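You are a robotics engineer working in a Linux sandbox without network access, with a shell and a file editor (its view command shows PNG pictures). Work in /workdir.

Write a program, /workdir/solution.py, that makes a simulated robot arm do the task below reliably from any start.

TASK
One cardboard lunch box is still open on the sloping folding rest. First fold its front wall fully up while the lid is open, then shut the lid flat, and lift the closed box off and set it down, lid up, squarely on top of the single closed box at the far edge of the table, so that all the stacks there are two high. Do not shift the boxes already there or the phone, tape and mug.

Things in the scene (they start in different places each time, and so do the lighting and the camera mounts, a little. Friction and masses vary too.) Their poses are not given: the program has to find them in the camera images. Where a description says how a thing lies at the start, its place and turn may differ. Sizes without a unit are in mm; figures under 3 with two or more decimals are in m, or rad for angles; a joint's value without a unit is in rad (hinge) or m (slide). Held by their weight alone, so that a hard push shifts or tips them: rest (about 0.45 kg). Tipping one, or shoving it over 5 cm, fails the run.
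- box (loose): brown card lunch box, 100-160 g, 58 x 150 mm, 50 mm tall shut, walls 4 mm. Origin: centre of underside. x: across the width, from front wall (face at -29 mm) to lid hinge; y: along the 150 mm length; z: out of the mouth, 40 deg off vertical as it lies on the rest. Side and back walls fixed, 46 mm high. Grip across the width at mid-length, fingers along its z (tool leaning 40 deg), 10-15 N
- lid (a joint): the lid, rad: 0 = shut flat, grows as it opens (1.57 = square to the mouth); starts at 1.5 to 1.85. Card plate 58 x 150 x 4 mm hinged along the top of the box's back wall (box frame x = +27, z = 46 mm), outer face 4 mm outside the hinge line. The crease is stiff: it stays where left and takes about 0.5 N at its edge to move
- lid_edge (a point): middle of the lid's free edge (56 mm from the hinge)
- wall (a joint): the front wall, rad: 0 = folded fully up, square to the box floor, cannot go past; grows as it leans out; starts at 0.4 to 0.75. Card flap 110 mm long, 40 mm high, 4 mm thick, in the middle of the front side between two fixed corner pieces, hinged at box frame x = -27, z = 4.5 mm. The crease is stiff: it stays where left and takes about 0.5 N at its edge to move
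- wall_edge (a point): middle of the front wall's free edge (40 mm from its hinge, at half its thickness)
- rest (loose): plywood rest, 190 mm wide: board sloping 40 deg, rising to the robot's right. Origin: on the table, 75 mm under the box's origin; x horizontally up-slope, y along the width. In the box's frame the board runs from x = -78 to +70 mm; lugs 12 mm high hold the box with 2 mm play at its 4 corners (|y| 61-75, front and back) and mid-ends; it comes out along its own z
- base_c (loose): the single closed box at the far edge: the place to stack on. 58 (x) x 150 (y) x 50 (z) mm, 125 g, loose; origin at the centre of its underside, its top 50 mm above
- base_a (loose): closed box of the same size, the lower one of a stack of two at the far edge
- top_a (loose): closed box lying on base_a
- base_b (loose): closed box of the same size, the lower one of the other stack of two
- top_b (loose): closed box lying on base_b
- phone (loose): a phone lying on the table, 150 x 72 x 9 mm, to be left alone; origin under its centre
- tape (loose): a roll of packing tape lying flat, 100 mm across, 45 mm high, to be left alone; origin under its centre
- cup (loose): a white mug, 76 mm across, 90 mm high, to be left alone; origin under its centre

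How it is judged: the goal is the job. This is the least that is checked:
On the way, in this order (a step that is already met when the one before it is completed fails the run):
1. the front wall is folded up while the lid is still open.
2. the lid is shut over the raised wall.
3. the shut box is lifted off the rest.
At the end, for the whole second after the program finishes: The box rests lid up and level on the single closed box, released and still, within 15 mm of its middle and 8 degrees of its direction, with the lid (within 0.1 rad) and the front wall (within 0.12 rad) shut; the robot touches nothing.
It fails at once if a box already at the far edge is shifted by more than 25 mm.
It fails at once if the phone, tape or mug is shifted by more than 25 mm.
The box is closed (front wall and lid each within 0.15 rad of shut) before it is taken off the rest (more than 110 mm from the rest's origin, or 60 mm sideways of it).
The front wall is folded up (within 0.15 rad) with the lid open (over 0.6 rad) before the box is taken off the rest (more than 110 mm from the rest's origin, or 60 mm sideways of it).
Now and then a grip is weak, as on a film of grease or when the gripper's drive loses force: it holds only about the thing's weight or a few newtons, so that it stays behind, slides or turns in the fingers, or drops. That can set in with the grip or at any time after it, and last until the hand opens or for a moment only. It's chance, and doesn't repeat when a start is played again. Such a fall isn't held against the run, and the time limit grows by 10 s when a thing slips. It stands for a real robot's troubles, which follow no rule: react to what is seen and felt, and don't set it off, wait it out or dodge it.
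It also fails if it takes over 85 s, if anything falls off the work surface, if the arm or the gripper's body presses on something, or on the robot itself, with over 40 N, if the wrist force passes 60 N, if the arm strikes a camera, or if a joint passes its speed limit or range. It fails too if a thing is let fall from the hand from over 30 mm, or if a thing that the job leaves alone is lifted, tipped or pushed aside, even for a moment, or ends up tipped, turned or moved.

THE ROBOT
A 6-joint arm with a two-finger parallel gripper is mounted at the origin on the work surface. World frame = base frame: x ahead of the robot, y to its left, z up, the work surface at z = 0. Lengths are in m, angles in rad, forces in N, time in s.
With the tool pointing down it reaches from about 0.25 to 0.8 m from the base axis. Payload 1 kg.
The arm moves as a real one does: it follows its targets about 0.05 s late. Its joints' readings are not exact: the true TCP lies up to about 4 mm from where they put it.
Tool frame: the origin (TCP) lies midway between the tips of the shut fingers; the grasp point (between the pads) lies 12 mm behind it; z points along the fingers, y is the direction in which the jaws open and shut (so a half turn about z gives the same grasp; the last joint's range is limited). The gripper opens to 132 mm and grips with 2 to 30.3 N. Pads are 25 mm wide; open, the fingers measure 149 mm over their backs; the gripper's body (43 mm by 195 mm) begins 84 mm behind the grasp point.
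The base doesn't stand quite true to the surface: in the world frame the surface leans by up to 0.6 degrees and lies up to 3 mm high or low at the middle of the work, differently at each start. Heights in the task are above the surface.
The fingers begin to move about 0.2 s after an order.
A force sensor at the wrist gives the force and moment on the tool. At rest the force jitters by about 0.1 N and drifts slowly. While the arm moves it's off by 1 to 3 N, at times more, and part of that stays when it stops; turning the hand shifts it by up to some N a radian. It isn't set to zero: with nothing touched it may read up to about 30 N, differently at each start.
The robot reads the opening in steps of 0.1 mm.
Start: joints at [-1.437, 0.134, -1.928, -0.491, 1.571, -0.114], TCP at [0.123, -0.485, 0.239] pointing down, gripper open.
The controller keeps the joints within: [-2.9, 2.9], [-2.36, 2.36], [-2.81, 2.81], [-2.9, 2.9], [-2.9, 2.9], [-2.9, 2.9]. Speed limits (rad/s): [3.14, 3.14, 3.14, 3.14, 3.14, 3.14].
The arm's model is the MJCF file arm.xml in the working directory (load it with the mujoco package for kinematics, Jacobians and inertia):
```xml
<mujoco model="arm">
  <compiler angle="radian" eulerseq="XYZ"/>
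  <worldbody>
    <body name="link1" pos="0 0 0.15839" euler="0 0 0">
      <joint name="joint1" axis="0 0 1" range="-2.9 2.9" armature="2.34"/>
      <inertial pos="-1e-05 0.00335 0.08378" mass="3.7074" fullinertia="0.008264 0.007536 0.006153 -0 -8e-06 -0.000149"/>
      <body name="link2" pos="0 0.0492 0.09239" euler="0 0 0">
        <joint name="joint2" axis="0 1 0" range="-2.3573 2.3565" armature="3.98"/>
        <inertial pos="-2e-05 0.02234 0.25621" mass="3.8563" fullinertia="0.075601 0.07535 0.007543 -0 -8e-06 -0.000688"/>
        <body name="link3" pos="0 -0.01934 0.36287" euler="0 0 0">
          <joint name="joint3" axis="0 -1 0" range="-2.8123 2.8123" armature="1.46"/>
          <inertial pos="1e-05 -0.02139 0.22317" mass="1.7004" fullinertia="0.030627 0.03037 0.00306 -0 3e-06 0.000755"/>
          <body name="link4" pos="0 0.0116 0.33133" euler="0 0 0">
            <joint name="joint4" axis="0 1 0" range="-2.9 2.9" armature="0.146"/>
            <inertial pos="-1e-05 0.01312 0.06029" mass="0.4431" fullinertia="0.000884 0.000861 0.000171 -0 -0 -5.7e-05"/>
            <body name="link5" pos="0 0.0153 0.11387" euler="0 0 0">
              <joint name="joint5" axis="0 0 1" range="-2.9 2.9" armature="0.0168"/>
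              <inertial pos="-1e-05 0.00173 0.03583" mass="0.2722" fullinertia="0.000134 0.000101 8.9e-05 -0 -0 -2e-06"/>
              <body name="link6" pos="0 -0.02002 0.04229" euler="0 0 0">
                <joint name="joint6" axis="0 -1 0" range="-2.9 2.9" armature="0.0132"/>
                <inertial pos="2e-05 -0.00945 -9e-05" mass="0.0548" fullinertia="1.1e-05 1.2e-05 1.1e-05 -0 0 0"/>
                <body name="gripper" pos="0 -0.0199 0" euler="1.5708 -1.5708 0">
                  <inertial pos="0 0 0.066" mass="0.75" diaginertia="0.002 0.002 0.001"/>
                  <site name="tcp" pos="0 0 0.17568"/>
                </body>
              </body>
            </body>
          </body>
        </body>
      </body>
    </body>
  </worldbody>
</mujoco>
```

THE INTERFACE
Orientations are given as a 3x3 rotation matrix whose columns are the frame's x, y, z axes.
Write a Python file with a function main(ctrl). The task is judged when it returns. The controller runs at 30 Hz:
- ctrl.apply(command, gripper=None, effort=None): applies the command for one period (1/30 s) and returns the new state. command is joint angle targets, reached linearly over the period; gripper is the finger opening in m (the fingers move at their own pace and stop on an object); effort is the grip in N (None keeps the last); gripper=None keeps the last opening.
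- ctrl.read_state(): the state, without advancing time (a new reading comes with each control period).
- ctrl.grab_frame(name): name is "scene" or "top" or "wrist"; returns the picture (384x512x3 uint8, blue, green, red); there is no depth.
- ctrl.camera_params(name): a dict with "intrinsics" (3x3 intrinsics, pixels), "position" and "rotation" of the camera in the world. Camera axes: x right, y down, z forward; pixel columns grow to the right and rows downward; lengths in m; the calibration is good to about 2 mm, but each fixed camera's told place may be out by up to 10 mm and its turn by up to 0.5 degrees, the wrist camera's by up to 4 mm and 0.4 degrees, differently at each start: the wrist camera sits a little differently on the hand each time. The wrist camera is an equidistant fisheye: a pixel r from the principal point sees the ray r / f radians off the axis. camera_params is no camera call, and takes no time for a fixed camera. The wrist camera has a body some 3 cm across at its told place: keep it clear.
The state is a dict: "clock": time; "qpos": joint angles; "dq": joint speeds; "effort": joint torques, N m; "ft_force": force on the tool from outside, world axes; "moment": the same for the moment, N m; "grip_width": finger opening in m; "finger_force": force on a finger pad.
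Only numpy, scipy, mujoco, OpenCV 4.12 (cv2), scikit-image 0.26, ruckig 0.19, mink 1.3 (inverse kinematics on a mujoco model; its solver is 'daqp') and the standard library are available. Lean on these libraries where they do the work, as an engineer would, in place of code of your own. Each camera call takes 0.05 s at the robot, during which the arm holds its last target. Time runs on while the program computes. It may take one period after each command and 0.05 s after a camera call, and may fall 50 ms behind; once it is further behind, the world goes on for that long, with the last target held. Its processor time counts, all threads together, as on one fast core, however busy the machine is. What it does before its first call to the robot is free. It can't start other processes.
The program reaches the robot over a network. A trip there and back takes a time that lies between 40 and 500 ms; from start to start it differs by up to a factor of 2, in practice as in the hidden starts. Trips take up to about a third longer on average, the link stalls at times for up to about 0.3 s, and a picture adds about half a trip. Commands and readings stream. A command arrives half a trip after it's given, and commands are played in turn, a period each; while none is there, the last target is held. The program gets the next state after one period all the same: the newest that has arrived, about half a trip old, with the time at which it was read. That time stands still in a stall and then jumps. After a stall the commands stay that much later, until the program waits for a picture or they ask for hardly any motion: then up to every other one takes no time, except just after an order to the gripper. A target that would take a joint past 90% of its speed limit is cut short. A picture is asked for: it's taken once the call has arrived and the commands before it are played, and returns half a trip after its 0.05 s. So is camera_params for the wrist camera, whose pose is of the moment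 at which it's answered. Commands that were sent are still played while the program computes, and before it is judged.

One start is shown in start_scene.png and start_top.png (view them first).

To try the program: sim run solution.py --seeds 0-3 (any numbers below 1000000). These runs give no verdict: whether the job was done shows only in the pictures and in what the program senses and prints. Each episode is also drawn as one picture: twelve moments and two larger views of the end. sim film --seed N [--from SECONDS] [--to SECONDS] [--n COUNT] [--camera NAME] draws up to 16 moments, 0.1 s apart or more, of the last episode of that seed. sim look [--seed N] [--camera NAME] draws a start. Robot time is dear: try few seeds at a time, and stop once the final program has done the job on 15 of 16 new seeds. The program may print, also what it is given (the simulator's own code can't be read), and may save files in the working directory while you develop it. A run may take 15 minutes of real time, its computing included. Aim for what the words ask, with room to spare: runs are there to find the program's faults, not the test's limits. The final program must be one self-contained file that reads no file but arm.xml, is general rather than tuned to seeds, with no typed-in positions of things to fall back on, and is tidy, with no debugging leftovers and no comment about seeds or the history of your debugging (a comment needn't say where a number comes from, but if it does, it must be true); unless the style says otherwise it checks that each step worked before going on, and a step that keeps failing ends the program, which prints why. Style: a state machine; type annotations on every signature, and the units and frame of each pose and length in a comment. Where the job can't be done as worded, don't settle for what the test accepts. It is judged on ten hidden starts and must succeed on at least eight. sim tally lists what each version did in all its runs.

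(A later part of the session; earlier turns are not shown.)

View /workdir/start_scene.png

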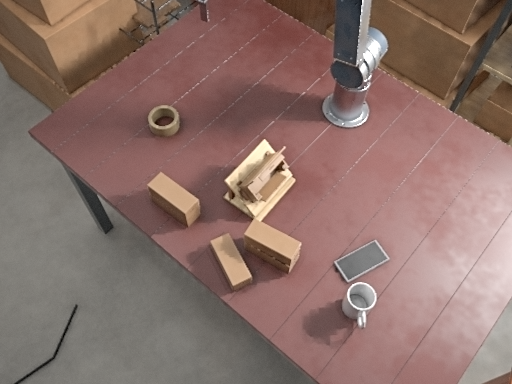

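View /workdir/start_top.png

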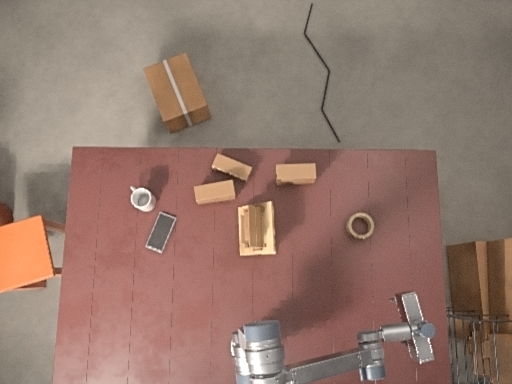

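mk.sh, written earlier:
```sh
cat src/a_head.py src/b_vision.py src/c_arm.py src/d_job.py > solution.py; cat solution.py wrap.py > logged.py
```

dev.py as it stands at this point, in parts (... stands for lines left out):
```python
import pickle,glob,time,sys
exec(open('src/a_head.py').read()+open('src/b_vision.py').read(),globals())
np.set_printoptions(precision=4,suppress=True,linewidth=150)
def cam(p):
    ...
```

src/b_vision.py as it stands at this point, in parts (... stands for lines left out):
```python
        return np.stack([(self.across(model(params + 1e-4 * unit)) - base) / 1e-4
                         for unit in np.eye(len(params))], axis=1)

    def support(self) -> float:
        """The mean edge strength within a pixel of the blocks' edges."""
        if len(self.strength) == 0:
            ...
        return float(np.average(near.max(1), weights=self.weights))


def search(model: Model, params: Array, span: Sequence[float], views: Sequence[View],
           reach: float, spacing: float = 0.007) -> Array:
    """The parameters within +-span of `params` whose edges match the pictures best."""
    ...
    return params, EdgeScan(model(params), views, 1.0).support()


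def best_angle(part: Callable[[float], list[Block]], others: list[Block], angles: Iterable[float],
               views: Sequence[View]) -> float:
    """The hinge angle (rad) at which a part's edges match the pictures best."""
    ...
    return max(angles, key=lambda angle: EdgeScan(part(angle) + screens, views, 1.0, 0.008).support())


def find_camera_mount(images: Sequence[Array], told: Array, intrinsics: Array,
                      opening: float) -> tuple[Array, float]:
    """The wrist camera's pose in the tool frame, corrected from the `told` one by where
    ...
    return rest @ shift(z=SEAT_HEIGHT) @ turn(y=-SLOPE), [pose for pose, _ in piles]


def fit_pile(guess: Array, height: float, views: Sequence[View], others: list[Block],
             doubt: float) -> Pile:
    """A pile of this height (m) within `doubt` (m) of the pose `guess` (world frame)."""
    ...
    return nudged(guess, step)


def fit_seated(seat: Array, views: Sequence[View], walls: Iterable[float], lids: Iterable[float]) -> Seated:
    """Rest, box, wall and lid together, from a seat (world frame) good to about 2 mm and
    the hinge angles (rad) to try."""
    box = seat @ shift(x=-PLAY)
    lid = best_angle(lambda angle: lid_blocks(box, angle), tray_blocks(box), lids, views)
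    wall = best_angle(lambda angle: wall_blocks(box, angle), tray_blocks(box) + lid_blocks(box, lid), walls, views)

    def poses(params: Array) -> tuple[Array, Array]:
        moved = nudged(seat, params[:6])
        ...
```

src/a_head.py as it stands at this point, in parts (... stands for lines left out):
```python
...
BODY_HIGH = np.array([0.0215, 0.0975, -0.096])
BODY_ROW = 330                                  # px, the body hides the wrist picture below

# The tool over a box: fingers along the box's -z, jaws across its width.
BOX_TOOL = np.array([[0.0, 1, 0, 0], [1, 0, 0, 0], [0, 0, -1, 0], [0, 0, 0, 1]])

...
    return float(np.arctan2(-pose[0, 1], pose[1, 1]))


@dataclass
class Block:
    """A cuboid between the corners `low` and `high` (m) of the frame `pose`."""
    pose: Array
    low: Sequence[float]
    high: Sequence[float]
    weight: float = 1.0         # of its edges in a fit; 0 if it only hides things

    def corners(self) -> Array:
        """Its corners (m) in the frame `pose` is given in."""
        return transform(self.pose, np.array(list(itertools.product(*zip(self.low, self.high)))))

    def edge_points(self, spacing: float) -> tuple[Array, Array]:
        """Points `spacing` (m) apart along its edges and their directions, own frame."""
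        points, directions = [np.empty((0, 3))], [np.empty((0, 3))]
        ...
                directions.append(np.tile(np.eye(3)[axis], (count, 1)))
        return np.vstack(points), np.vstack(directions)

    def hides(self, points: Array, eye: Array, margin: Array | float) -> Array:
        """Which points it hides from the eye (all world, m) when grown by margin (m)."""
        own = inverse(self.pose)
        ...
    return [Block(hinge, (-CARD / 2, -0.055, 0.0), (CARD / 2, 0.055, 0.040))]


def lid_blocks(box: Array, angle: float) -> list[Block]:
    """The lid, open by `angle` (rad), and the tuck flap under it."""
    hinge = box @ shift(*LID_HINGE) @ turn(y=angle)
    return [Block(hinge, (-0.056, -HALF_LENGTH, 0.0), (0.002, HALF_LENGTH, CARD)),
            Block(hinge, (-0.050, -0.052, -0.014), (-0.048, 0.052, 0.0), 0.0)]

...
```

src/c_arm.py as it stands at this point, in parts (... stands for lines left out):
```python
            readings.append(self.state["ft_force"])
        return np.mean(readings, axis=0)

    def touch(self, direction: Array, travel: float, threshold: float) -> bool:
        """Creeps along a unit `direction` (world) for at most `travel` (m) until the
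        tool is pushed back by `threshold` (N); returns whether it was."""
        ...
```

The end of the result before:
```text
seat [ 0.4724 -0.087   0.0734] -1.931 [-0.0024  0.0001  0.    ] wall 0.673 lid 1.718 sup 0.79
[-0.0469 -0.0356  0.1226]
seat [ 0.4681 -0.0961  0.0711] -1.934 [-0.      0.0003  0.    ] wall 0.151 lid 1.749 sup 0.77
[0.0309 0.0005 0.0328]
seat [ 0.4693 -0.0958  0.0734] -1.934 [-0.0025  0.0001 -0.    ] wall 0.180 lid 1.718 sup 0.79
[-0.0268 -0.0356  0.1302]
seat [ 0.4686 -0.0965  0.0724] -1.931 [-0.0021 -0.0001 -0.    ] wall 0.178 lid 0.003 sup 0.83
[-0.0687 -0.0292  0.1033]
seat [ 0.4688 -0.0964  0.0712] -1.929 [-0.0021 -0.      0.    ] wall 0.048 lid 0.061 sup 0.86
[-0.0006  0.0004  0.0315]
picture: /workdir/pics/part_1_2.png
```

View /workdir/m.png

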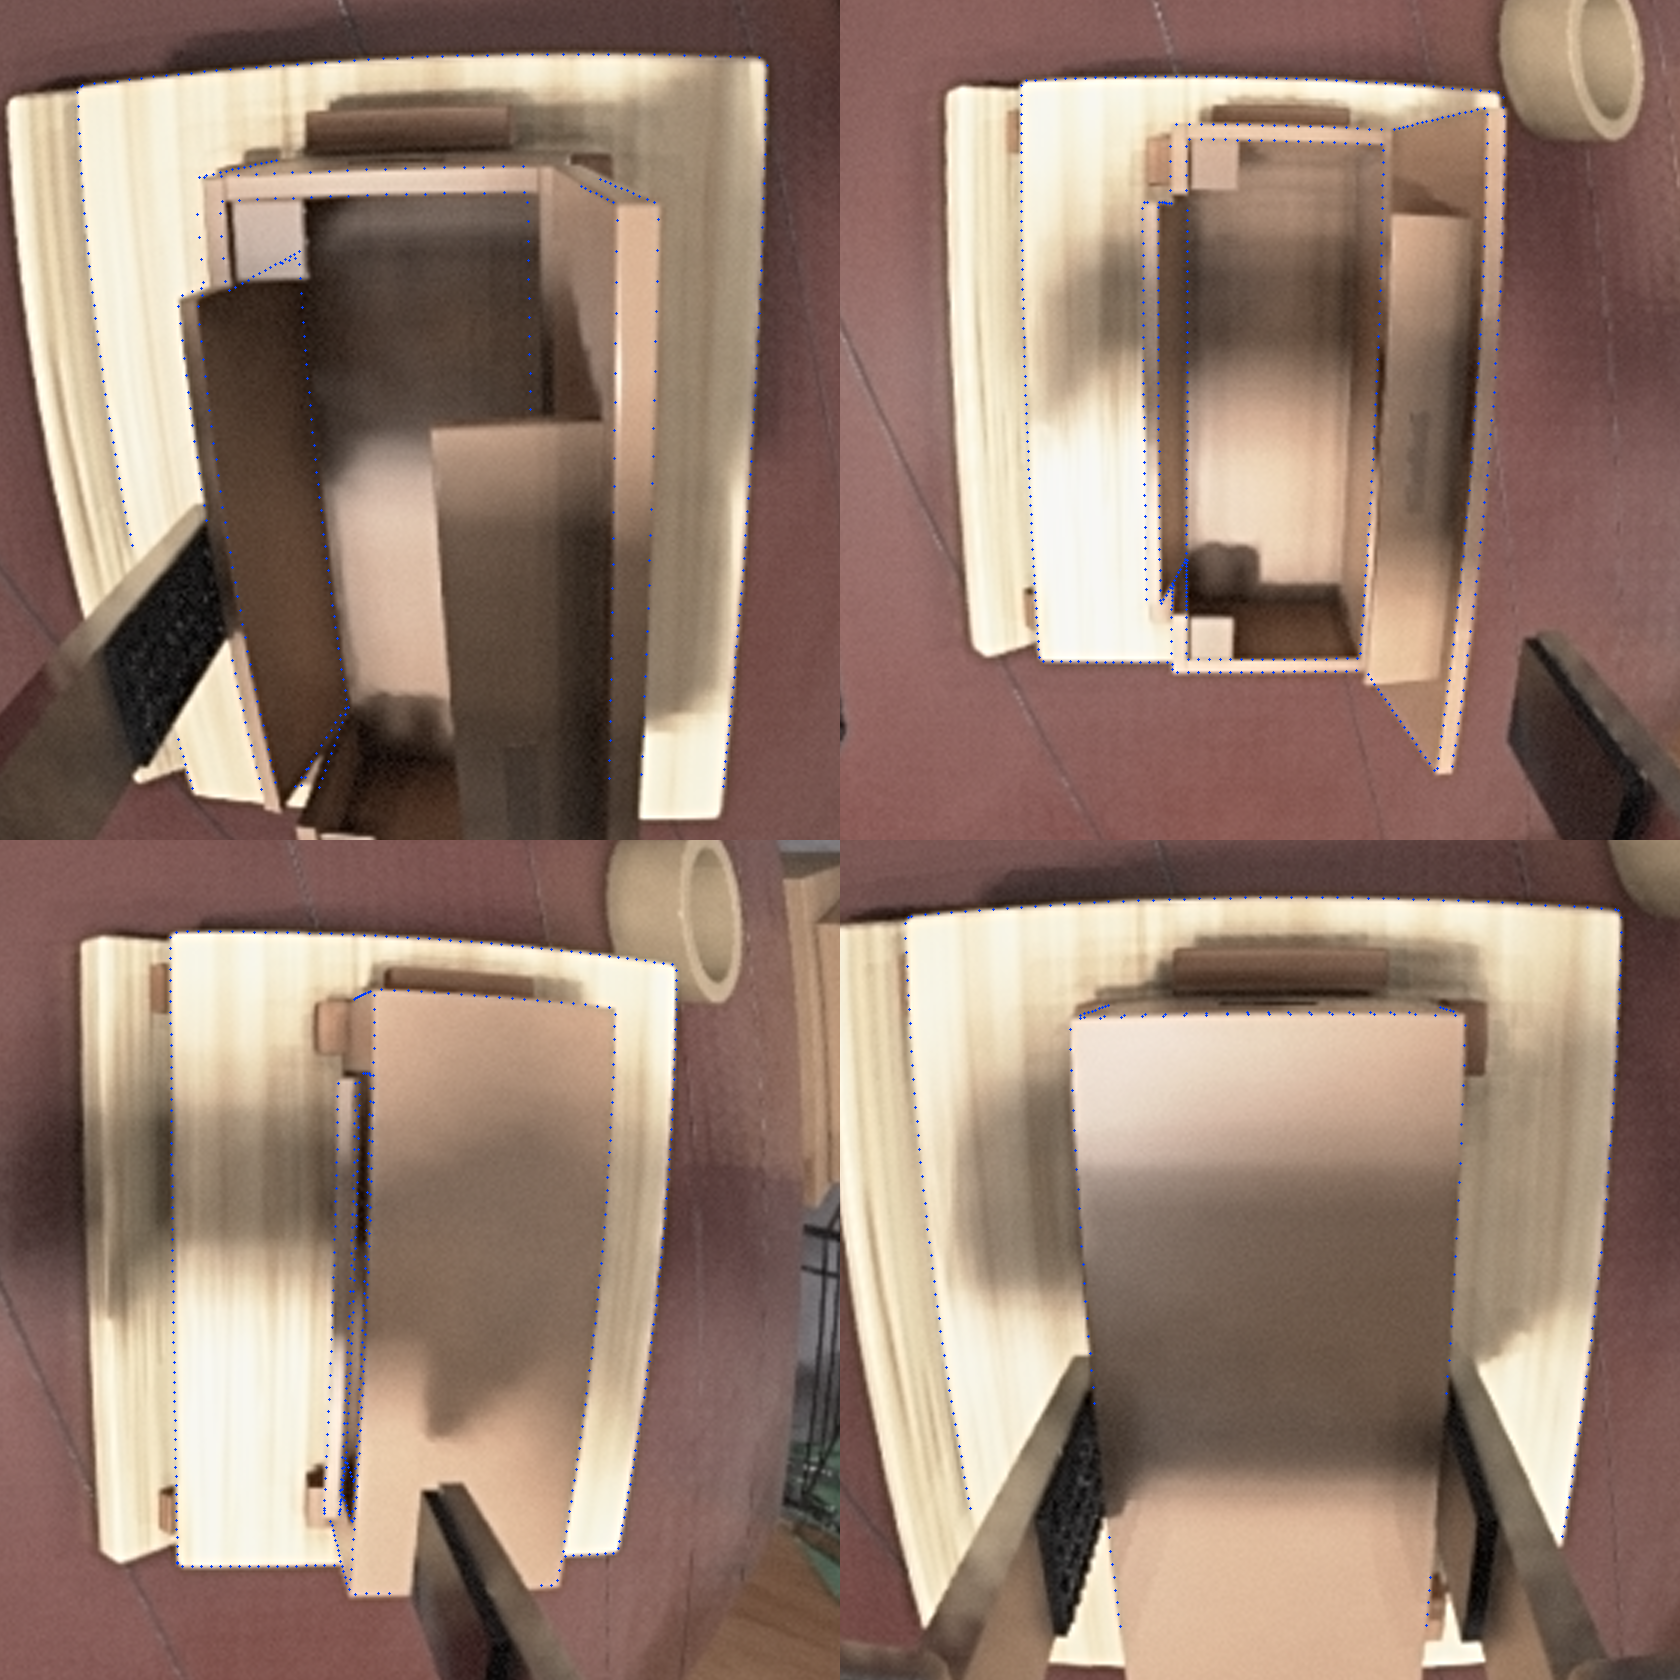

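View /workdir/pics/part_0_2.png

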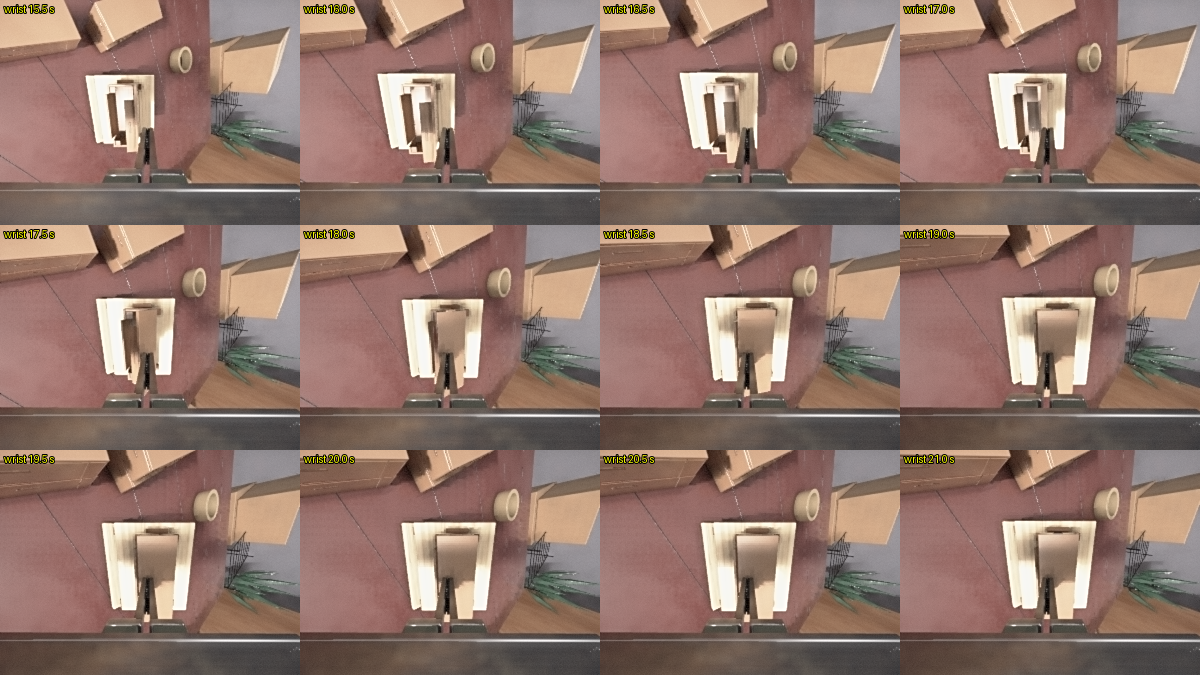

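```bash
cd /workdir; python - <<'E'
s=open('src/b_vision.py').read()
a=s.index("    def support(self)"); b=s.index("def search(")
s=s[:a]+'''    def _hits(self) -> Array:
        return self.strength[:, np.abs(self.offsets) <= 1.0].max(1)

    def support(self) -> float:
        """The mean edge strength (0 to 1) within a pixel of the blocks' edges."""
        return float(self._hits() @ self.weights / max(self.weights.sum(), 10.0))

    def evidence(self) -> float:
        """Edge points found in the pictures less those missing from them."""
        return float((self._hits() - 0.5) @ self.weights)


'''+s[b:]
a=s.index("def best_angle"); b=s.index("def find_camera_mount")
s=s[:a]+'''def best_angle(model: Callable[[float], list[Block]], angles: Iterable[float],
               views: Sequence[View]) -> float:
    """The hinge angle (rad) at which the model's edges match the pictures best."""
    return max(angles, key=lambda angle: EdgeScan(model(angle), views, 1.0, 0.008).evidence())


'''+s[b:]
a=s.index("@dataclass\nclass Pile"); b=s.index("@dataclass\nclass Seated")
s=s[:a]+'''@dataclass
class Closed:
    """A closed box, or a stack of them."""
    pose: Array                 # box frame of the lowest box, world frame
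    height: float               # m
    support: float


'''+s[b:]
a=s.index("def fit_pile"); b=s.index("def fit_seated")
s=s[:a]+'''def pixel_reach(length: float, point: Array, views: Sequence[View]) -> float:
    """How far (px) to scan for edges that may be `length` (m) off near a world point."""
    return 7 + round(max(1.3 * length * view.intrinsics[0, 0] / np.linalg.norm(view.camera[:3, 3] - point)
                         for view in views))


def fit_closed(guess: Array, span: Sequence[float], views: Sequence[View],
               height: float = HEIGHT, screens: Sequence[Block] = ()) -> Closed:
    """A closed box or stack of this height (m) near `guess` (world frame). `span` is how
    far it may be shifted (m) along and turned (rad) about each of its own axes."""
    centre = guess @ shift(z=height / 2)

    def placed(step: Array) -> Array:
        return centre @ nudged(np.eye(4), step) @ shift(z=-height / 2)

    def model(step: Array) -> list[Block]:
        return [closed_box(placed(step), height), *screens]

    span = np.asarray(span, float)
    step = search(model, np.zeros(6), span, views, pixel_reach(span[:3].max(), centre[:3, 3], views))
    spread = np.maximum(span / 2, [0.001] * 3 + [0.005] * 3)
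    step, support = refine(model, step, np.zeros(6), spread, views)
    return Closed(placed(step), height, support)


def fit_pile(guess: Array, height: float, views: Sequence[View], doubt: float) -> Closed:
    """A level pile of this height (m) within `doubt` (m) of `guess` (world frame)."""
    return fit_closed(guess, [doubt, doubt, 0.006, 0, 0, 0.14], views, height)


def fit_seat(guess: Array, views: Sequence[View], doubt: float, lid: float) -> Array:
    """The seat (world frame) within `doubt` (m) of `guess`, with the lid at about `lid` (rad)."""
    def model(step: Array) -> list[Block]:
        seat = nudged(guess, step)
        box = seat @ shift(x=-PLAY)
        return rest_blocks(seat) + tray_blocks(box) + lid_blocks(box, lid, float(lid == 0))

    step = search(model, np.zeros(6), [doubt, doubt, 0.006, 0, 0, 0.1], views,
                  pixel_reach(doubt, guess[:3, 3], views))
    step, _ = refine(model, step, np.zeros(6), [0.01, 0.01, 0.002, 0.004, 0.004, 0.05], views)
    return nudged(guess, step)


'''+s[b:]
s=s.replace('''def fit_seated(seat: Array, views: Sequence[View], walls: Iterable[float], lids: Iterable[float]) -> Seated:
    """Rest, box, wall and lid together, from a seat (world frame) good to about 2 mm and
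    the hinge angles (rad) to try."""''','''def fit_seated(seat: Array, views: Sequence[View]) -> Seated:
    """Rest, box, wall and lid together, from a seat (world frame) good to about 2 mm."""''')
s=s.replace('''    lid = best_angle(lambda angle: lid_blocks(box, angle), tray_blocks(box), lids, views)
    wall = best_angle(lambda angle: wall_blocks(box, angle), tray_blocks(box) + lid_blocks(box, lid), walls, views)
''','''    tray = tray_blocks(box)
    lid = best_angle(lambda angle: tray + lid_blocks(box, angle), np.arange(0, 2.1, 0.035), views)
    body = tray + lid_blocks(box, lid)
    wall = best_angle(lambda angle: body + wall_blocks(box, angle), np.arange(0, 0.9, 0.035), views)
''')
open('src/b_vision.py','w').write(s)
s=open('src/a_head.py').read()
s=s.replace("def lid_blocks(box: Array, angle: float) -> list[Block]:","def lid_blocks(box: Array, angle: float, weight: float = 1.0) -> list[Block]:").replace("(0.002, HALF_LENGTH, CARD)),","(0.002, HALF_LENGTH, CARD), weight),")
s=s.replace('''    def hides(self''','''    def distance(self, points: Array) -> Array:
        """How far (m) world points lie outside it; negative inside."""
        local = transform(inverse(self.pose), points)
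        beyond = np.maximum(np.array(self.low) - local, local - np.array(self.high))
        return np.linalg.norm(np.maximum(beyond, 0), axis=-1) + np.minimum(beyond.max(-1), 0)

    def hides(self''')
a=s.index("    def corners(self)"); b=s.index("    def edge_points")
s=s[:a]+s[b:]
s+='''
def gap(first: Sequence[Block], second: Sequence[Block]) -> float:
    """The least distance (m) between two sets of blocks; negative if they overlap."""
    def one_way(edged: Sequence[Block], solid: Sequence[Block]) -> float:
        points = np.vstack([transform(block.pose, block.edge_points(0.004)[0]) for block in edged])
        return min(float(block.distance(points).min()) for block in solid)

    return min(one_way(first, second), one_way(second, first))

'''
open('src/a_head.py','w').write(s)
s=open('src/c_arm.py').read()
a=s.index("    def touch("); b=s.index("    def look(")
s=s[:a]+'''    def touch(self, direction: Array, travel: float) -> bool:
        """Creeps along a unit `direction` (world) for at most `travel` (m) until the
        tool meets something firm; returns whether it did."""
        self.settle()
        free = self.force()

        def pressed() -> bool:
            return bool((free - self.state["ft_force"]) @ direction > TOUCH_FORCE)

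        self.move([shift(*direction * travel) @ self.goal()], speed=0.005, stop=pressed)
        return self.wait(pressed, 0.7)

'''+s[b:]
open('src/c_arm.py','w').write(s)
s=open('src/a_head.py').read()
s=s.replace("# The tool over a box","""GRIP_FORCE = 15.0                               # N
TOUCH_FORCE = 2.0                               # N, counts as firm contact
TRAVEL_HEIGHT = 0.25                            # m, world z of the TCP between jobs
CARRY_HEIGHT = 0.145                            # m, world z of the carried box's underside
EASY_REACH = 0.71                               # m from the base axis, at the travel height
HINGE_TOLERANCE = 0.06                          # rad, wall and lid count as shut within it

# The tool over a box""")
open('src/a_head.py','w').write(s)
E
cat > src/d_job.py <<'E'

# -------------------------------------------------------------------------------- job

def over(box: Array, x: float = 0.0, y: float = 0.0, z: float = 0.0) -> Array:
    """The tool (world frame) square to a box, its TCP at x, y, z (m) of the box frame."""
    return box @ shift(x, y, z) @ BOX_TOOL


def within_reach(pose: Array) -> Array:
    """The pose (world frame), drawn in towards the base axis if it lies far out."""
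    excess = max(0.0, 1 - EASY_REACH / np.hypot(*pose[:2, 3]))
    return shift(*-excess * pose[:2, 3]) @ pose


def at_height(pose: Array, height: float) -> Array:
    """The pose (world frame) moved straight up or down to this z (m)."""
    return shift(z=height - pose[2, 3]) @ pose


def nearest_twin(box: Array, like: Array) -> Array:
    """A closed box's pose or its half turn about its z, whichever is more like `like`."""
    return min((box, box @ turn(z=np.pi)), key=lambda pose: angle_between(pose, like))


class State(Enum):
    SURVEY = auto()
    FIND_BASE = auto()
    FIND_REST = auto()
    FOLD_WALL = auto()
    SHUT_LID = auto()
    GRASP = auto()
    LIFT = auto()
    PUT_BACK = auto()
    CARRY = auto()
    PLACE = auto()
    CHECK_STACK = auto()
    FIND_BOX = auto()
    DONE = auto()


class Job:
    """The state machine: each state's method acts, checks, and returns the next state."""

    MAX_VISITS = 4

    def __init__(self, robot: Robot) -> None:
        self.robot = robot
        self.home = robot.goal()        # tool, world frame: out of the top camera's way
        self.first_top = robot.fixed_view("top")
        self.piles: list[Closed] = []   # the likeliest single box first
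        self.seat = np.eye(4)           # world frame
        self.box = np.eye(4)            # the lunch box when last seen, world frame
        self.tool_box = np.eye(4)       # the lunch box while held, tool frame
        self.wall = self.lid = 0.0      # rad
        self.on_rest = True

    @property
    def base(self) -> Array:
        """The single closed box, world frame."""
        return self.piles[0].pose

    def run(self) -> None:
        visits = dict.fromkeys(State, 0)
        state = State.SURVEY
        while state is not State.DONE:
            visits[state] += 1
            if visits[state] > self.MAX_VISITS:
                raise Failure(f"{state.name} was tried {self.MAX_VISITS} times without success")
            self.say(state.name)
            state = getattr(self, state.name.lower())()
        self.say("done: the closed box lies on the single box")

    def say(self, text: str) -> None:
        print(f"{self.robot.state['clock']:5.1f} s  {text}")

    # ---- helpers

    def travel(self, pose: Array) -> None:
        """Goes to a pose (world frame) by way of the travel height."""
        ends = (self.robot.goal(), pose)
        self.robot.move([within_reach(at_height(end, max(TRAVEL_HEIGHT, end[2, 3]))) for end in ends] + [pose], 0.35, 1.5)

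    def obstacles(self) -> list[Block]:
        return [closed_box(pile.pose, pile.height, 0.0) for pile in self.piles] + rest_blocks(self.seat, 0.0)

    def inspect(self, views: Sequence[View], doubt: float, lid: float) -> State:
        """Measures the box on the rest, which is within `doubt` (m) of where it was last
        seen with its lid expected at `lid` (rad), and says what it needs next."""
        seen = fit_seated(fit_seat(self.seat, views, doubt, lid), views)
        self.say(f"wall {seen.wall:.2f} rad, lid {seen.lid:.2f} rad, support {seen.support:.2f} {seen.seat[:3,3]} {(inverse(seen.seat)@seen.box)[:2,3]}")
        if seen.support < 0.62:
            return State.FIND_BOX if self.lid < HINGE_TOLERANCE else State.FIND_REST
        self.seat, self.box, self.wall, self.lid = seen.seat, seen.box, seen.wall, seen.lid
        self.on_rest = True
        # Under the lid the wall is harder to see, and the grip presses it home.
        if self.wall > HINGE_TOLERANCE * (1 if self.lid > 0.6 else 2):
            return State.FOLD_WALL
        return State.SHUT_LID if self.lid > HINGE_TOLERANCE else State.GRASP

    def holding(self) -> bool:
        return self.robot.state["grip_width"] > 0.04

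    def grip_is_weak(self) -> bool:
        return self.robot.state["finger_force"] < GRIP_FORCE / 2

    def measure_grip(self) -> float | None:
        """Updates the box's pose in the hand. Returns how far (m) its ends have moved
        since that was last known, or None if the box is not in the hand."""
        view = self.robot.look()
        if not self.holding():
            return None
        tool = view.camera @ inverse(self.robot.mount)
        grasp = tool @ shift(z=-0.012)
        best = None
        for pitch in (0.0, 0.3, -0.3, 0.6, -0.6):
            guess = grasp @ turn(y=pitch) @ inverse(grasp) @ tool @ self.tool_box @ shift(z=-0.008)
            found = fit_closed(guess, [0, 0.016, 0.016, 0.2, 0, 0], [view])
            best = found if best is None or found.support > best.support else best
            if best.support > 0.75:
                break
        before, self.tool_box = self.tool_box, inverse(tool) @ best.pose
        ends = np.array([[0, -HALF_LENGTH, HEIGHT], [0, HALF_LENGTH, HEIGHT]])
        moved = float(np.linalg.norm(transform(self.tool_box, ends) - transform(before, ends), axis=1).max())
        self.say(f"the box moved {moved * 1000:.0f} mm in the hand, support {best.support:.2f} {self.tool_box[:3,3]} {self.tool_box[2,1]}")
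        return moved

    def holding_pose(self, box: Array) -> Array:
        """The tool (world frame) that puts the held box at `box`."""
        return box @ inverse(self.tool_box)

    def let_go(self) -> None:
        """Opens the fingers and draws them back until they are clear of the box."""
        self.robot.grip(2 * HALF_WIDTH + 0.012)
        self.robot.await_opening()
        self.robot.move([self.robot.goal() @ shift(z=-0.055)], 0.15)

    # ---- states

    def survey(self) -> State:
        """Finds the rest and the piles, and calibrates the wrist camera on the fingers."""
        robot = self.robot
        first_image = robot.ctrl.grab_frame("wrist")
        self.seat, guesses = rough_layout(self.first_top)
        places = np.array([guess[:2, 3] for guess in guesses])
        x, y = (places.min(0) + places.max(0)) / 2
        robot.swing(over(shift(x - 0.06, y, 0.30) @ turn(y=-0.15) @ turn(z=-np.pi / 2)))
        view = robot.look()
        told = robot.mount
        robot.mount, support = find_camera_mount([first_image, view.image], told, robot.intrinsics, robot.state["grip_width"])
        print('mount',(robot.mount-told)[:3,3],support)
        if support < 0.45:
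            raise Failure("the wrist camera does not show the fingers")
        view.camera = view.camera @ inverse(told) @ robot.mount
        fits = [[fit_pile(guess, height, [view], 0.03) for height in (HEIGHT, 2 * HEIGHT)] for guess in guesses]
        fits.sort(key=lambda pair: pair[1].support - pair[0].support)
        print([[round(p.support,2) for p in f] for f in fits])
        self.piles = [fits[0][0], fits[1][1], fits[2][1]]
        return State.FIND_BASE

    def find_base(self) -> State:
        """Confirms and measures the single box, from the way the tool will later face."""
        guess = at_height(nearest_twin(self.base, self.seat), 0.0)
        self.robot.move([within_reach(over(guess, y=-0.03, z=0.21))], 0.35, 1.5)
        view = self.robot.look()
        single, double = (fit_pile(guess, height, [view], 0.025) for height in (HEIGHT, 2 * HEIGHT))
        print(single.support,double.support,single.pose[:3,3])
        if single.support > max(double.support, 0.6):
            self.piles[0] = single
            return State.FIND_REST
        following = Closed(self.piles[1].pose, HEIGHT, 0.0)
        self.piles = [following, self.piles[2], double]
        return State.FIND_BASE

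    def find_rest(self) -> State:
        """Looks into the open box from two places."""
        self.lid = 1.7
        self.travel(over(self.seat, y=-0.04, z=0.155))
        views = [self.robot.look()]
        self.seat = fit_seat(self.seat, views, 0.03, self.lid)
        self.robot.move([over(self.seat, -0.045, -0.035, 0.13)])
        views.append(self.robot.look())
        return self.inspect(views, 0.008, self.lid)

    def fold_wall(self) -> State:
        """Pushes the wall up with the lower pad, the open jaws astride the whole box."""
        robot = self.robot

        def pad_at(angle: float, ahead: float, overlap: float) -> Array:
            """The pad `ahead` (m) of the wall's outer top edge, its tip `overlap` (m) below it."""
            x, _, z = transform(shift(*WALL_HINGE) @ turn(y=-angle), np.array([-CARD / 2, 0, 0.040]))
            return over(self.box, x + ahead + FULL_OPENING / 2, 0, z - overlap)

        robot.grip(FULL_OPENING)
        start = pad_at(self.wall, -0.006, 0.010)
        robot.move([pad_at(self.wall, -0.006, -0.085)])
        robot.await_opening()
        robot.move([start], 0.15)
        # The pad rises a little faster than the edge, so that its friction helps to lift it;
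        # pushed straight, it would jam on the edge and shove the rest.
        arc = [pad_at(self.wall * left, 0.0, 0.008 + 0.001 * left) for left in np.linspace(0.9, 0, 6)]
        robot.move([*arc, pad_at(0, 1.5 * PLAY, 0.008)], 0.02)
        robot.settle()
        robot.move([pad_at(0, -0.008, 0.008)], 0.06)
        robot.move([pad_at(0, -0.008, -0.075), over(self.box, -0.02, -0.035, 0.13)], 0.2)
        return self.inspect([robot.look()], 0.012, self.lid)

    def shut_lid(self) -> State:
        """Sweeps the lid down with the shut fingertips, and presses it until it is firm."""
        robot = self.robot

        def tips_at(angle: float) -> Array:
            """The tips on the lid's outside; sliding towards the hinge holds the box down."""
            radius = 0.043 + 0.003 * angle
            x, _, z = transform(shift(*LID_HINGE) @ turn(y=angle), np.array([-radius, 0, CARD]))
            return over(self.box, x + FINGER_THICKNESS, 0, z)

        robot.grip(0.0)
        first = min(self.lid, np.pi / 2)
        start = tips_at(min(self.lid + 0.25, np.pi / 2)) @ shift(y=0.056 * max(0.0, self.lid + 0.18 - np.pi / 2))
        robot.move([start @ shift(z=-0.032)])
        robot.await_opening()
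        robot.move([start], 0.1)
        robot.move([tips_at(angle) for angle in np.linspace(max(first, 0.08), 0.07, 12)], 0.04)
        if not robot.touch(-self.box[:3, 2], 0.009):
            self.say("the lid did not come to a firm stop")
        robot.move([robot.goal() @ shift(z=-0.015)], 0.1)
        robot.grip(2 * HALF_WIDTH + 0.024)
        robot.move([over(self.box, -0.055, -0.03, 0.11)])
        return self.inspect([robot.look()], 0.012, 0.0)

    def grasp(self) -> State:
        """Grips the box across its width, as deep as the gripper's body has room for."""
        robot = self.robot
        # On the rest the box lies against the lower lugs and can give way only upwards.
        box = self.seat if self.on_rest else self.box
        others = self.obstacles()
        for opening, along, tip in itertools.product((0.080, 0.068), (0.0, 0.02, -0.02), (0.018, 0.024, 0.030)):
            pose = over(box, 0, along, tip)
            body = [Block(pose, BODY_LOW, BODY_HIGH)]
            if gap(body, others) > 0.007 and gap(finger_blocks(pose, opening), others) > 0.002:
                break
        else:
            if not self.on_rest:
                raise Failure("there is no room for the fingers around the box")
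            opening, pose = 0.080, over(box, z=0.032)
        print('grasp',opening,along,tip,gap(body, others))
        robot.grip(opening)
        above = pose @ shift(z=-0.05)
        robot.move([above])
        robot.await_opening()
        robot.move([pose], 0.12)
        robot.settle()
        robot.grip(0.0, GRIP_FORCE)
        robot.wait(lambda: not self.grip_is_weak(), 1.5)
        self.tool_box = inverse(pose) @ self.box
        self.tool_box[1, 3] = 0.0
        self.say(f"gripped {robot.state['grip_width'] * 1000:.1f} mm with {robot.state['finger_force']:.1f} N")
        if self.holding() and not self.grip_is_weak():
            return State.LIFT
        self.let_go()
        return self.look_again()

    def look_again(self) -> State:
        """Measures the released box where it was picked up."""
        if not self.on_rest:
            return State.FIND_BOX
        self.robot.move([over(self.seat, -0.01, -0.01, 0.11), over(self.seat, -0.055, -0.03, 0.115)])
        return self.inspect([self.robot.look()], 0.015, 0.0)

    def lift(self) -> State:
        """Draws the box out along its z and sees whether it stays put in the fingers."""
        robot = self.robot
        robot.move([robot.goal() @ shift(z=-0.028)], 0.07)
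        moved = self.measure_grip()
        if moved is None:
            self.say("the box stayed behind")
            self.let_go()
            return self.look_again()
        return State.PUT_BACK if moved > 0.007 or self.grip_is_weak() else State.CARRY

    def put_back(self) -> State:
        """Lowers a slipping box to where it came from, to grip it afresh."""
        box = self.seat if self.on_rest else self.box
        self.robot.move([self.holding_pose(box @ shift(z=0.004))], 0.05)
        self.robot.touch(-box[:3, 2], 0.006)
        self.let_go()
        return self.look_again()

    def carry(self) -> State:
        """Levels the box and takes it over the rest and the stacks to the single box."""
        robot = self.robot
        held = robot.goal() @ self.tool_box
        target = nearest_twin(self.base, held)
        level = shift(*held[:2, 3], CARRY_HEIGHT) @ turn(z=heading(held))
        path = [level, at_height(target, CARRY_HEIGHT)]
        if np.linalg.norm(held[:2, 3] - target[:2, 3]) < 0.03:
            path = [target @ shift(z=HEIGHT + 0.028)]
        robot.move([self.holding_pose(pose) for pose in path], 0.22, 1.2, stop=lambda: not self.holding())
        self.on_rest = False
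        return State.PLACE if self.holding() else State.FIND_BOX

    def place(self) -> State:
        """Lowers the box, allowing for how it lies in the hand, until it bears on the base."""
        robot = self.robot
        target = nearest_twin(self.base, robot.goal() @ self.tool_box) @ shift(z=HEIGHT)
        robot.move([self.holding_pose(target @ shift(z=0.025))], 0.15, stop=lambda: not self.holding())
        if self.measure_grip() is None:
            return State.FIND_BOX
        robot.move([self.holding_pose(target @ shift(z=0.012)), self.holding_pose(target @ shift(z=0.004))], 0.06)
        if not robot.touch(-target[:3, 2], 0.010):
            self.say("the box was not felt to land")
        print((inverse(target)@robot.tool()@self.tool_box)[:3,3])
        self.let_go()
        return State.CHECK_STACK

    def check_stack(self) -> State:
        """Measures the box on the base."""
        target = nearest_twin(self.base, self.robot.goal() @ BOX_TOOL) @ shift(z=HEIGHT)
        self.robot.move([within_reach(over(target, -0.03, -0.03, 0.15))])
        seen = fit_pile(target, HEIGHT, [self.robot.look()], 0.025)
        error = inverse(target) @ seen.pose
        off, turned = np.hypot(*error[:2, 3]), abs(heading(error))
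        self.say(f"{off * 1000:.1f} mm and {np.degrees(turned):.1f} degrees off the base, support {seen.support:.2f} {error[:3,3]}")
        if seen.support < 0.65 or abs(error[2, 3]) > 0.008:
            return State.FIND_BOX
        self.box = seen.pose
        return State.DONE if off < 0.007 and turned < np.radians(4) else State.GRASP

    def find_box(self) -> State:
        self.robot.grip(0.08)
        self.robot.move([within_reach(at_height(self.robot.goal(), 0.28))])
        self.robot.look()
        self.robot.swing(self.home)
        self.robot.fixed_view("top"); self.robot.fixed_view("scene")
        raise Failure("lost")


def main(ctrl: Any) -> None:
    try:
        Job(Robot(ctrl)).run()
    except Failure as failure:
        print(f"Giving up: {failure}")
E
sh mk.sh; sim run logged.py --seeds 0-3
```

```text
seed 0: ran (36.08 s, 1.23 s of it while the program computed)
  peaks (forces smoothed over 0.04 s; joint_speed as a share of its limit): {'wrist_N': 8.01, 'joint_speed': 0.59}
  printed:
      0.0 s  SURVEY
    mount [ 0.0012 -0.0018  0.0004] 0.7429852219155202
    [[0.69, 0.47], [0.57, 0.8], [0.62, 0.87]]
      2.6 s  FIND_BASE
    0.8684584196791592 0.5253387629719717 [0.6392 0.1069 0.001 ]
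      4.8 s  FIND_REST
      8.0 s  wall 0.60 rad, lid 1.62 rad, support 0.80 [0.4208 0.0153 0.0765] [-0.0021  0.0003]
      8.0 s  FOLD_WALL
     14.4 s  wall -0.02 rad, lid 1.63 rad, support 0.85 [0.4203 0.015  0.0759] [-0.0025  0.    ]
     14.4 s  SHUT_LID
     21.8 s  wall 0.10 rad, lid 0.03 rad, support 0.82 [0.4202 0.0141 0.0758] [-0.0021 -0.0003]
     21.8 s  GRASP
    grasp 0.08 0.0 0.018 0.11399999999999993
     24.3 s  gripped 57.6 mm with 15.0 N
     24.3 s  LIFT
     25.6 s  the box moved 2 mm in the hand, support 0.72 [0.0014 0.0003 0.0176] 0.0009913756274954769
     25.6 s  CARRY
     27.9 s  PLACE
     29.3 s  the box moved 3 mm in the hand, support 0.67 [-0.0012  0.0003  0.0179] -0.0035293915522759556
    [-0.0003 -0.     -0.0008]
     33.5 s  CHECK_STACK
     34.7 s  1.5 mm and 0.2 degrees off the base, support 0.84 [-0.0015 -0.0003 -0.    ]
     34.7 s  done: the closed box lies on the single box
    data/r_214286282.pkl
seed 1: ran (46.61 s, 1.34 s of it while the program computed)
  peaks (forces smoothed over 0.04 s; joint_speed as a share of its limit): {'wrist_N': 6.67, 'joint_speed': 0.91}
  printed:
      0.0 s  SURVEY
    mount [0.0007 0.002  0.    ] 0.7325100996173345
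    [[0.88, 0.43], [0.66, 0.76], [0.62, 0.78]]
      2.6 s  FIND_BASE
    0.8823274165750986 0.5393024851999632 [ 0.6428 -0.0388 -0.0018]
      4.7 s  FIND_REST
      7.9 s  wall 0.50 rad, lid 1.71 rad, support 0.79 [0.5551 0.1321 0.0729] [-0.0025  0.0006]
      7.9 s  FOLD_WALL
     14.1 s  wall -0.02 rad, lid 1.72 rad, support 0.84 [0.555  0.132  0.0729] [-0.0027 -0.    ]
     14.1 s  SHUT_LID
     21.4 s  wall 0.83 rad, lid -0.04 rad, support 0.77 [0.5551 0.1307 0.072 ] [-0.0016 -0.0001]
     21.4 s  FOLD_WALL
     28.2 s  wall 0.01 rad, lid 0.07 rad, support 0.86 [0.5546 0.1306 0.0723] [-0.0024 -0.0011]
     28.2 s  SHUT_LID
     33.4 s  wall 0.09 rad, lid 0.03 rad, support 0.81 [0.5545 0.1299 0.0721] [-0.0021 -0.0011]
     33.4 s  GRASP
    grasp 0.08 0.0 0.018 0.11399999999999999
     35.8 s  gripped 57.8 mm with 15.0 N
     35.8 s  LIFT
     37.0 s  the box moved 1 mm in the hand, support 0.81 [-0.0023  0.0001  0.0172] 0.00027897201099193647
     37.0 s  CARRY
     39.3 s  PLACE
     40.6 s  the box moved 9 mm in the hand, support 0.83 [-0.0055  0.0003  0.0135] 0.07210878364142463
    [ 0.     -0.0001  0.0005]
     44.0 s  CHECK_STACK
     45.2 s  1.0 mm and 0.1 degrees off the base, support 0.87 [ 0.0002  0.001  -0.0012]
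     45.2 s  done: the closed box lies on the single box
    data/r_214293504.pkl
seed 2: ran (56.39 s, 1.71 s of it while the program computed)
  peaks (forces smoothed over 0.04 s; joint_speed as a share of its limit): {'wrist_N': 12.11, 'joint_speed': 0.64}
  printed:
      0.0 s  SURVEY
    mount [ 0.0021 -0.001  -0.0012] 0.7002290163386183
    [[0.78, 0.52], [0.59, 0.86], [0.45, 0.73]]
      2.6 s  FIND_BASE
    0.8881013321589275 0.5099651846330522 [ 0.6014  0.2896 -0.0004]
      4.6 s  FIND_REST
      7.6 s  wall 0.68 rad, lid 1.72 rad, support 0.80 [ 0.4721 -0.0881  0.0729] [-0.0025  0.    ]
      7.6 s  FOLD_WALL
     14.2 s  wall -0.01 rad, lid 1.72 rad, support 0.83 [ 0.4723 -0.0876  0.0729] [-0.0024 -0.0004]
     14.2 s  SHUT_LID
     21.7 s  wall 0.10 rad, lid 0.03 rad, support 0.82 [ 0.4711 -0.0884  0.0717] [-0.0021 -0.0006]
     21.7 s  GRASP
    grasp 0.08 0.0 0.018 0.10135249878580706
     24.1 s  gripped 57.8 mm with 15.0 N
     24.1 s  LIFT
     25.4 s  the box moved 10 mm in the hand, support 0.82 [-0.0055  0.0005  0.0139] 0.07823681933305511
     25.4 s  PUT_BACK
     29.8 s  wall 0.12 rad, lid -0.05 rad, support 0.74 [ 0.4702 -0.0927  0.0723] [-0.001   0.0006]
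     29.8 s  GRASP
    grasp 0.08 0.0 0.018 0.10069156411443149
     32.4 s  gripped 57.8 mm with 15.0 N
     32.4 s  LIFT
     33.7 s  the box moved 13 mm in the hand, support 0.81 [0.0061 0.0004 0.0114] -0.08334955110355552
     33.7 s  PUT_BACK
     38.0 s  wall 0.10 rad, lid -0.00 rad, support 0.76 [ 0.469  -0.095   0.0725] [-0.0014 -0.0001]
     38.0 s  GRASP
    grasp 0.08 0.0 0.018 0.09957600131092224
     40.4 s  gripped 57.8 mm with 15.1 N
     40.4 s  LIFT
     41.7 s  the box moved 12 mm in the hand, support 0.79 [0.0023 0.0004 0.0117] -0.08285714268114804
     41.7 s  PUT_BACK
     46.9 s  wall 0.08 rad, lid 0.02 rad, support 0.81 [ 0.4693 -0.0964  0.0723] [-0.0023  0.0008]
     46.9 s  GRASP
    grasp 0.08 0.0 0.018 0.09882959876707303
     49.3 s  gripped 57.8 mm with 15.0 N
     49.3 s  LIFT
     50.6 s  the box moved 8 mm in the hand, support 0.82 [-0.0038  0.0004  0.0146] 0.06881354070267127
     50.6 s  PUT_BACK
     54.9 s  wall 0.12 rad, lid -0.05 rad, support 0.74 [ 0.468  -0.1014  0.0723] [-0.0012  0.0004]
    Giving up: GRASP was tried 4 times without success
    data/r_214302723.pkl
seed 3: ran (52.42 s, 1.55 s of it while the program computed)
  peaks (forces smoothed over 0.04 s; joint_speed as a share of its limit): {'wrist_N': 11.87, 'joint_speed': 0.51}
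  printed:
      0.0 s  SURVEY
    mount [-0.0012 -0.0007  0.0009] 0.7394428204458493
    [[0.87, 0.61], [0.57, 0.64], [0.53, 0.81]]
      2.7 s  FIND_BASE
    0.8756383592823902 0.5164251206669865 [ 0.6208  0.019  -0.002 ]
      4.8 s  FIND_REST
      8.0 s  wall 0.63 rad, lid 1.73 rad, support 0.82 [ 0.4316 -0.0878  0.0705] [-0.0021 -0.0001]
      8.0 s  FOLD_WALL
     14.6 s  wall -0.02 rad, lid 1.74 rad, support 0.83 [ 0.4316 -0.0874  0.0706] [-0.0023 -0.0006]
     14.6 s  SHUT_LID
     22.2 s  wall 0.10 rad, lid 0.02 rad, support 0.80 [ 0.4309 -0.0888  0.07  ] [-0.0019 -0.0013]
     22.2 s  GRASP
    grasp 0.08 0.0 0.018 0.11399999999999999
     24.6 s  gripped 57.8 mm with 15.1 N
     24.6 s  LIFT
     25.9 s  the box moved 7 mm in the hand, support 0.83 [-0.005   0.0003  0.0152] 0.05670446831723864
     25.9 s  PUT_BACK
     30.2 s  wall 0.11 rad, lid -0.06 rad, support 0.74 [ 0.4298 -0.0927  0.07  ] [-0.001   0.0008]
     30.2 s  GRASP
    grasp 0.08 0.0 0.018 0.11385883155907246
     32.6 s  gripped 57.8 mm with 15.1 N
     32.6 s  LIFT
     33.9 s  the box moved 13 mm in the hand, support 0.80 [0.0068 0.0002 0.0114] -0.08305787740482128
     33.9 s  PUT_BACK
     38.1 s  wall 0.10 rad, lid 0.00 rad, support 0.78 [ 0.4295 -0.0945  0.0702] [-0.0014 -0.0001]
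     38.1 s  GRASP
    grasp 0.08 0.0 0.018 0.11153643515512308
     40.6 s  gripped 57.8 mm with 15.1 N
     40.6 s  LIFT
     41.9 s  the box moved 18 mm in the hand, support 0.80 [0.0165 0.0002 0.0104] -0.0649122576696861
     41.9 s  PUT_BACK
     47.4 s  wall 0.00 rad, lid -0.00 rad, support 0.61 [ 0.4257 -0.1071  0.0697] [-0.0024  0.001 ]
     47.4 s  FIND_BOX
    Giving up: lost
    data/r_214300522.pkl
seed 0 drawn, picture: /workdir/pics/film_9_0.png
seed 1 drawn, picture: /workdir/pics/film_9_1.png
seed 2 drawn, picture: /workdir/pics/film_9_2.png
seed 3 drawn, picture: /workdir/pics/film_9_3.png
4 run
```

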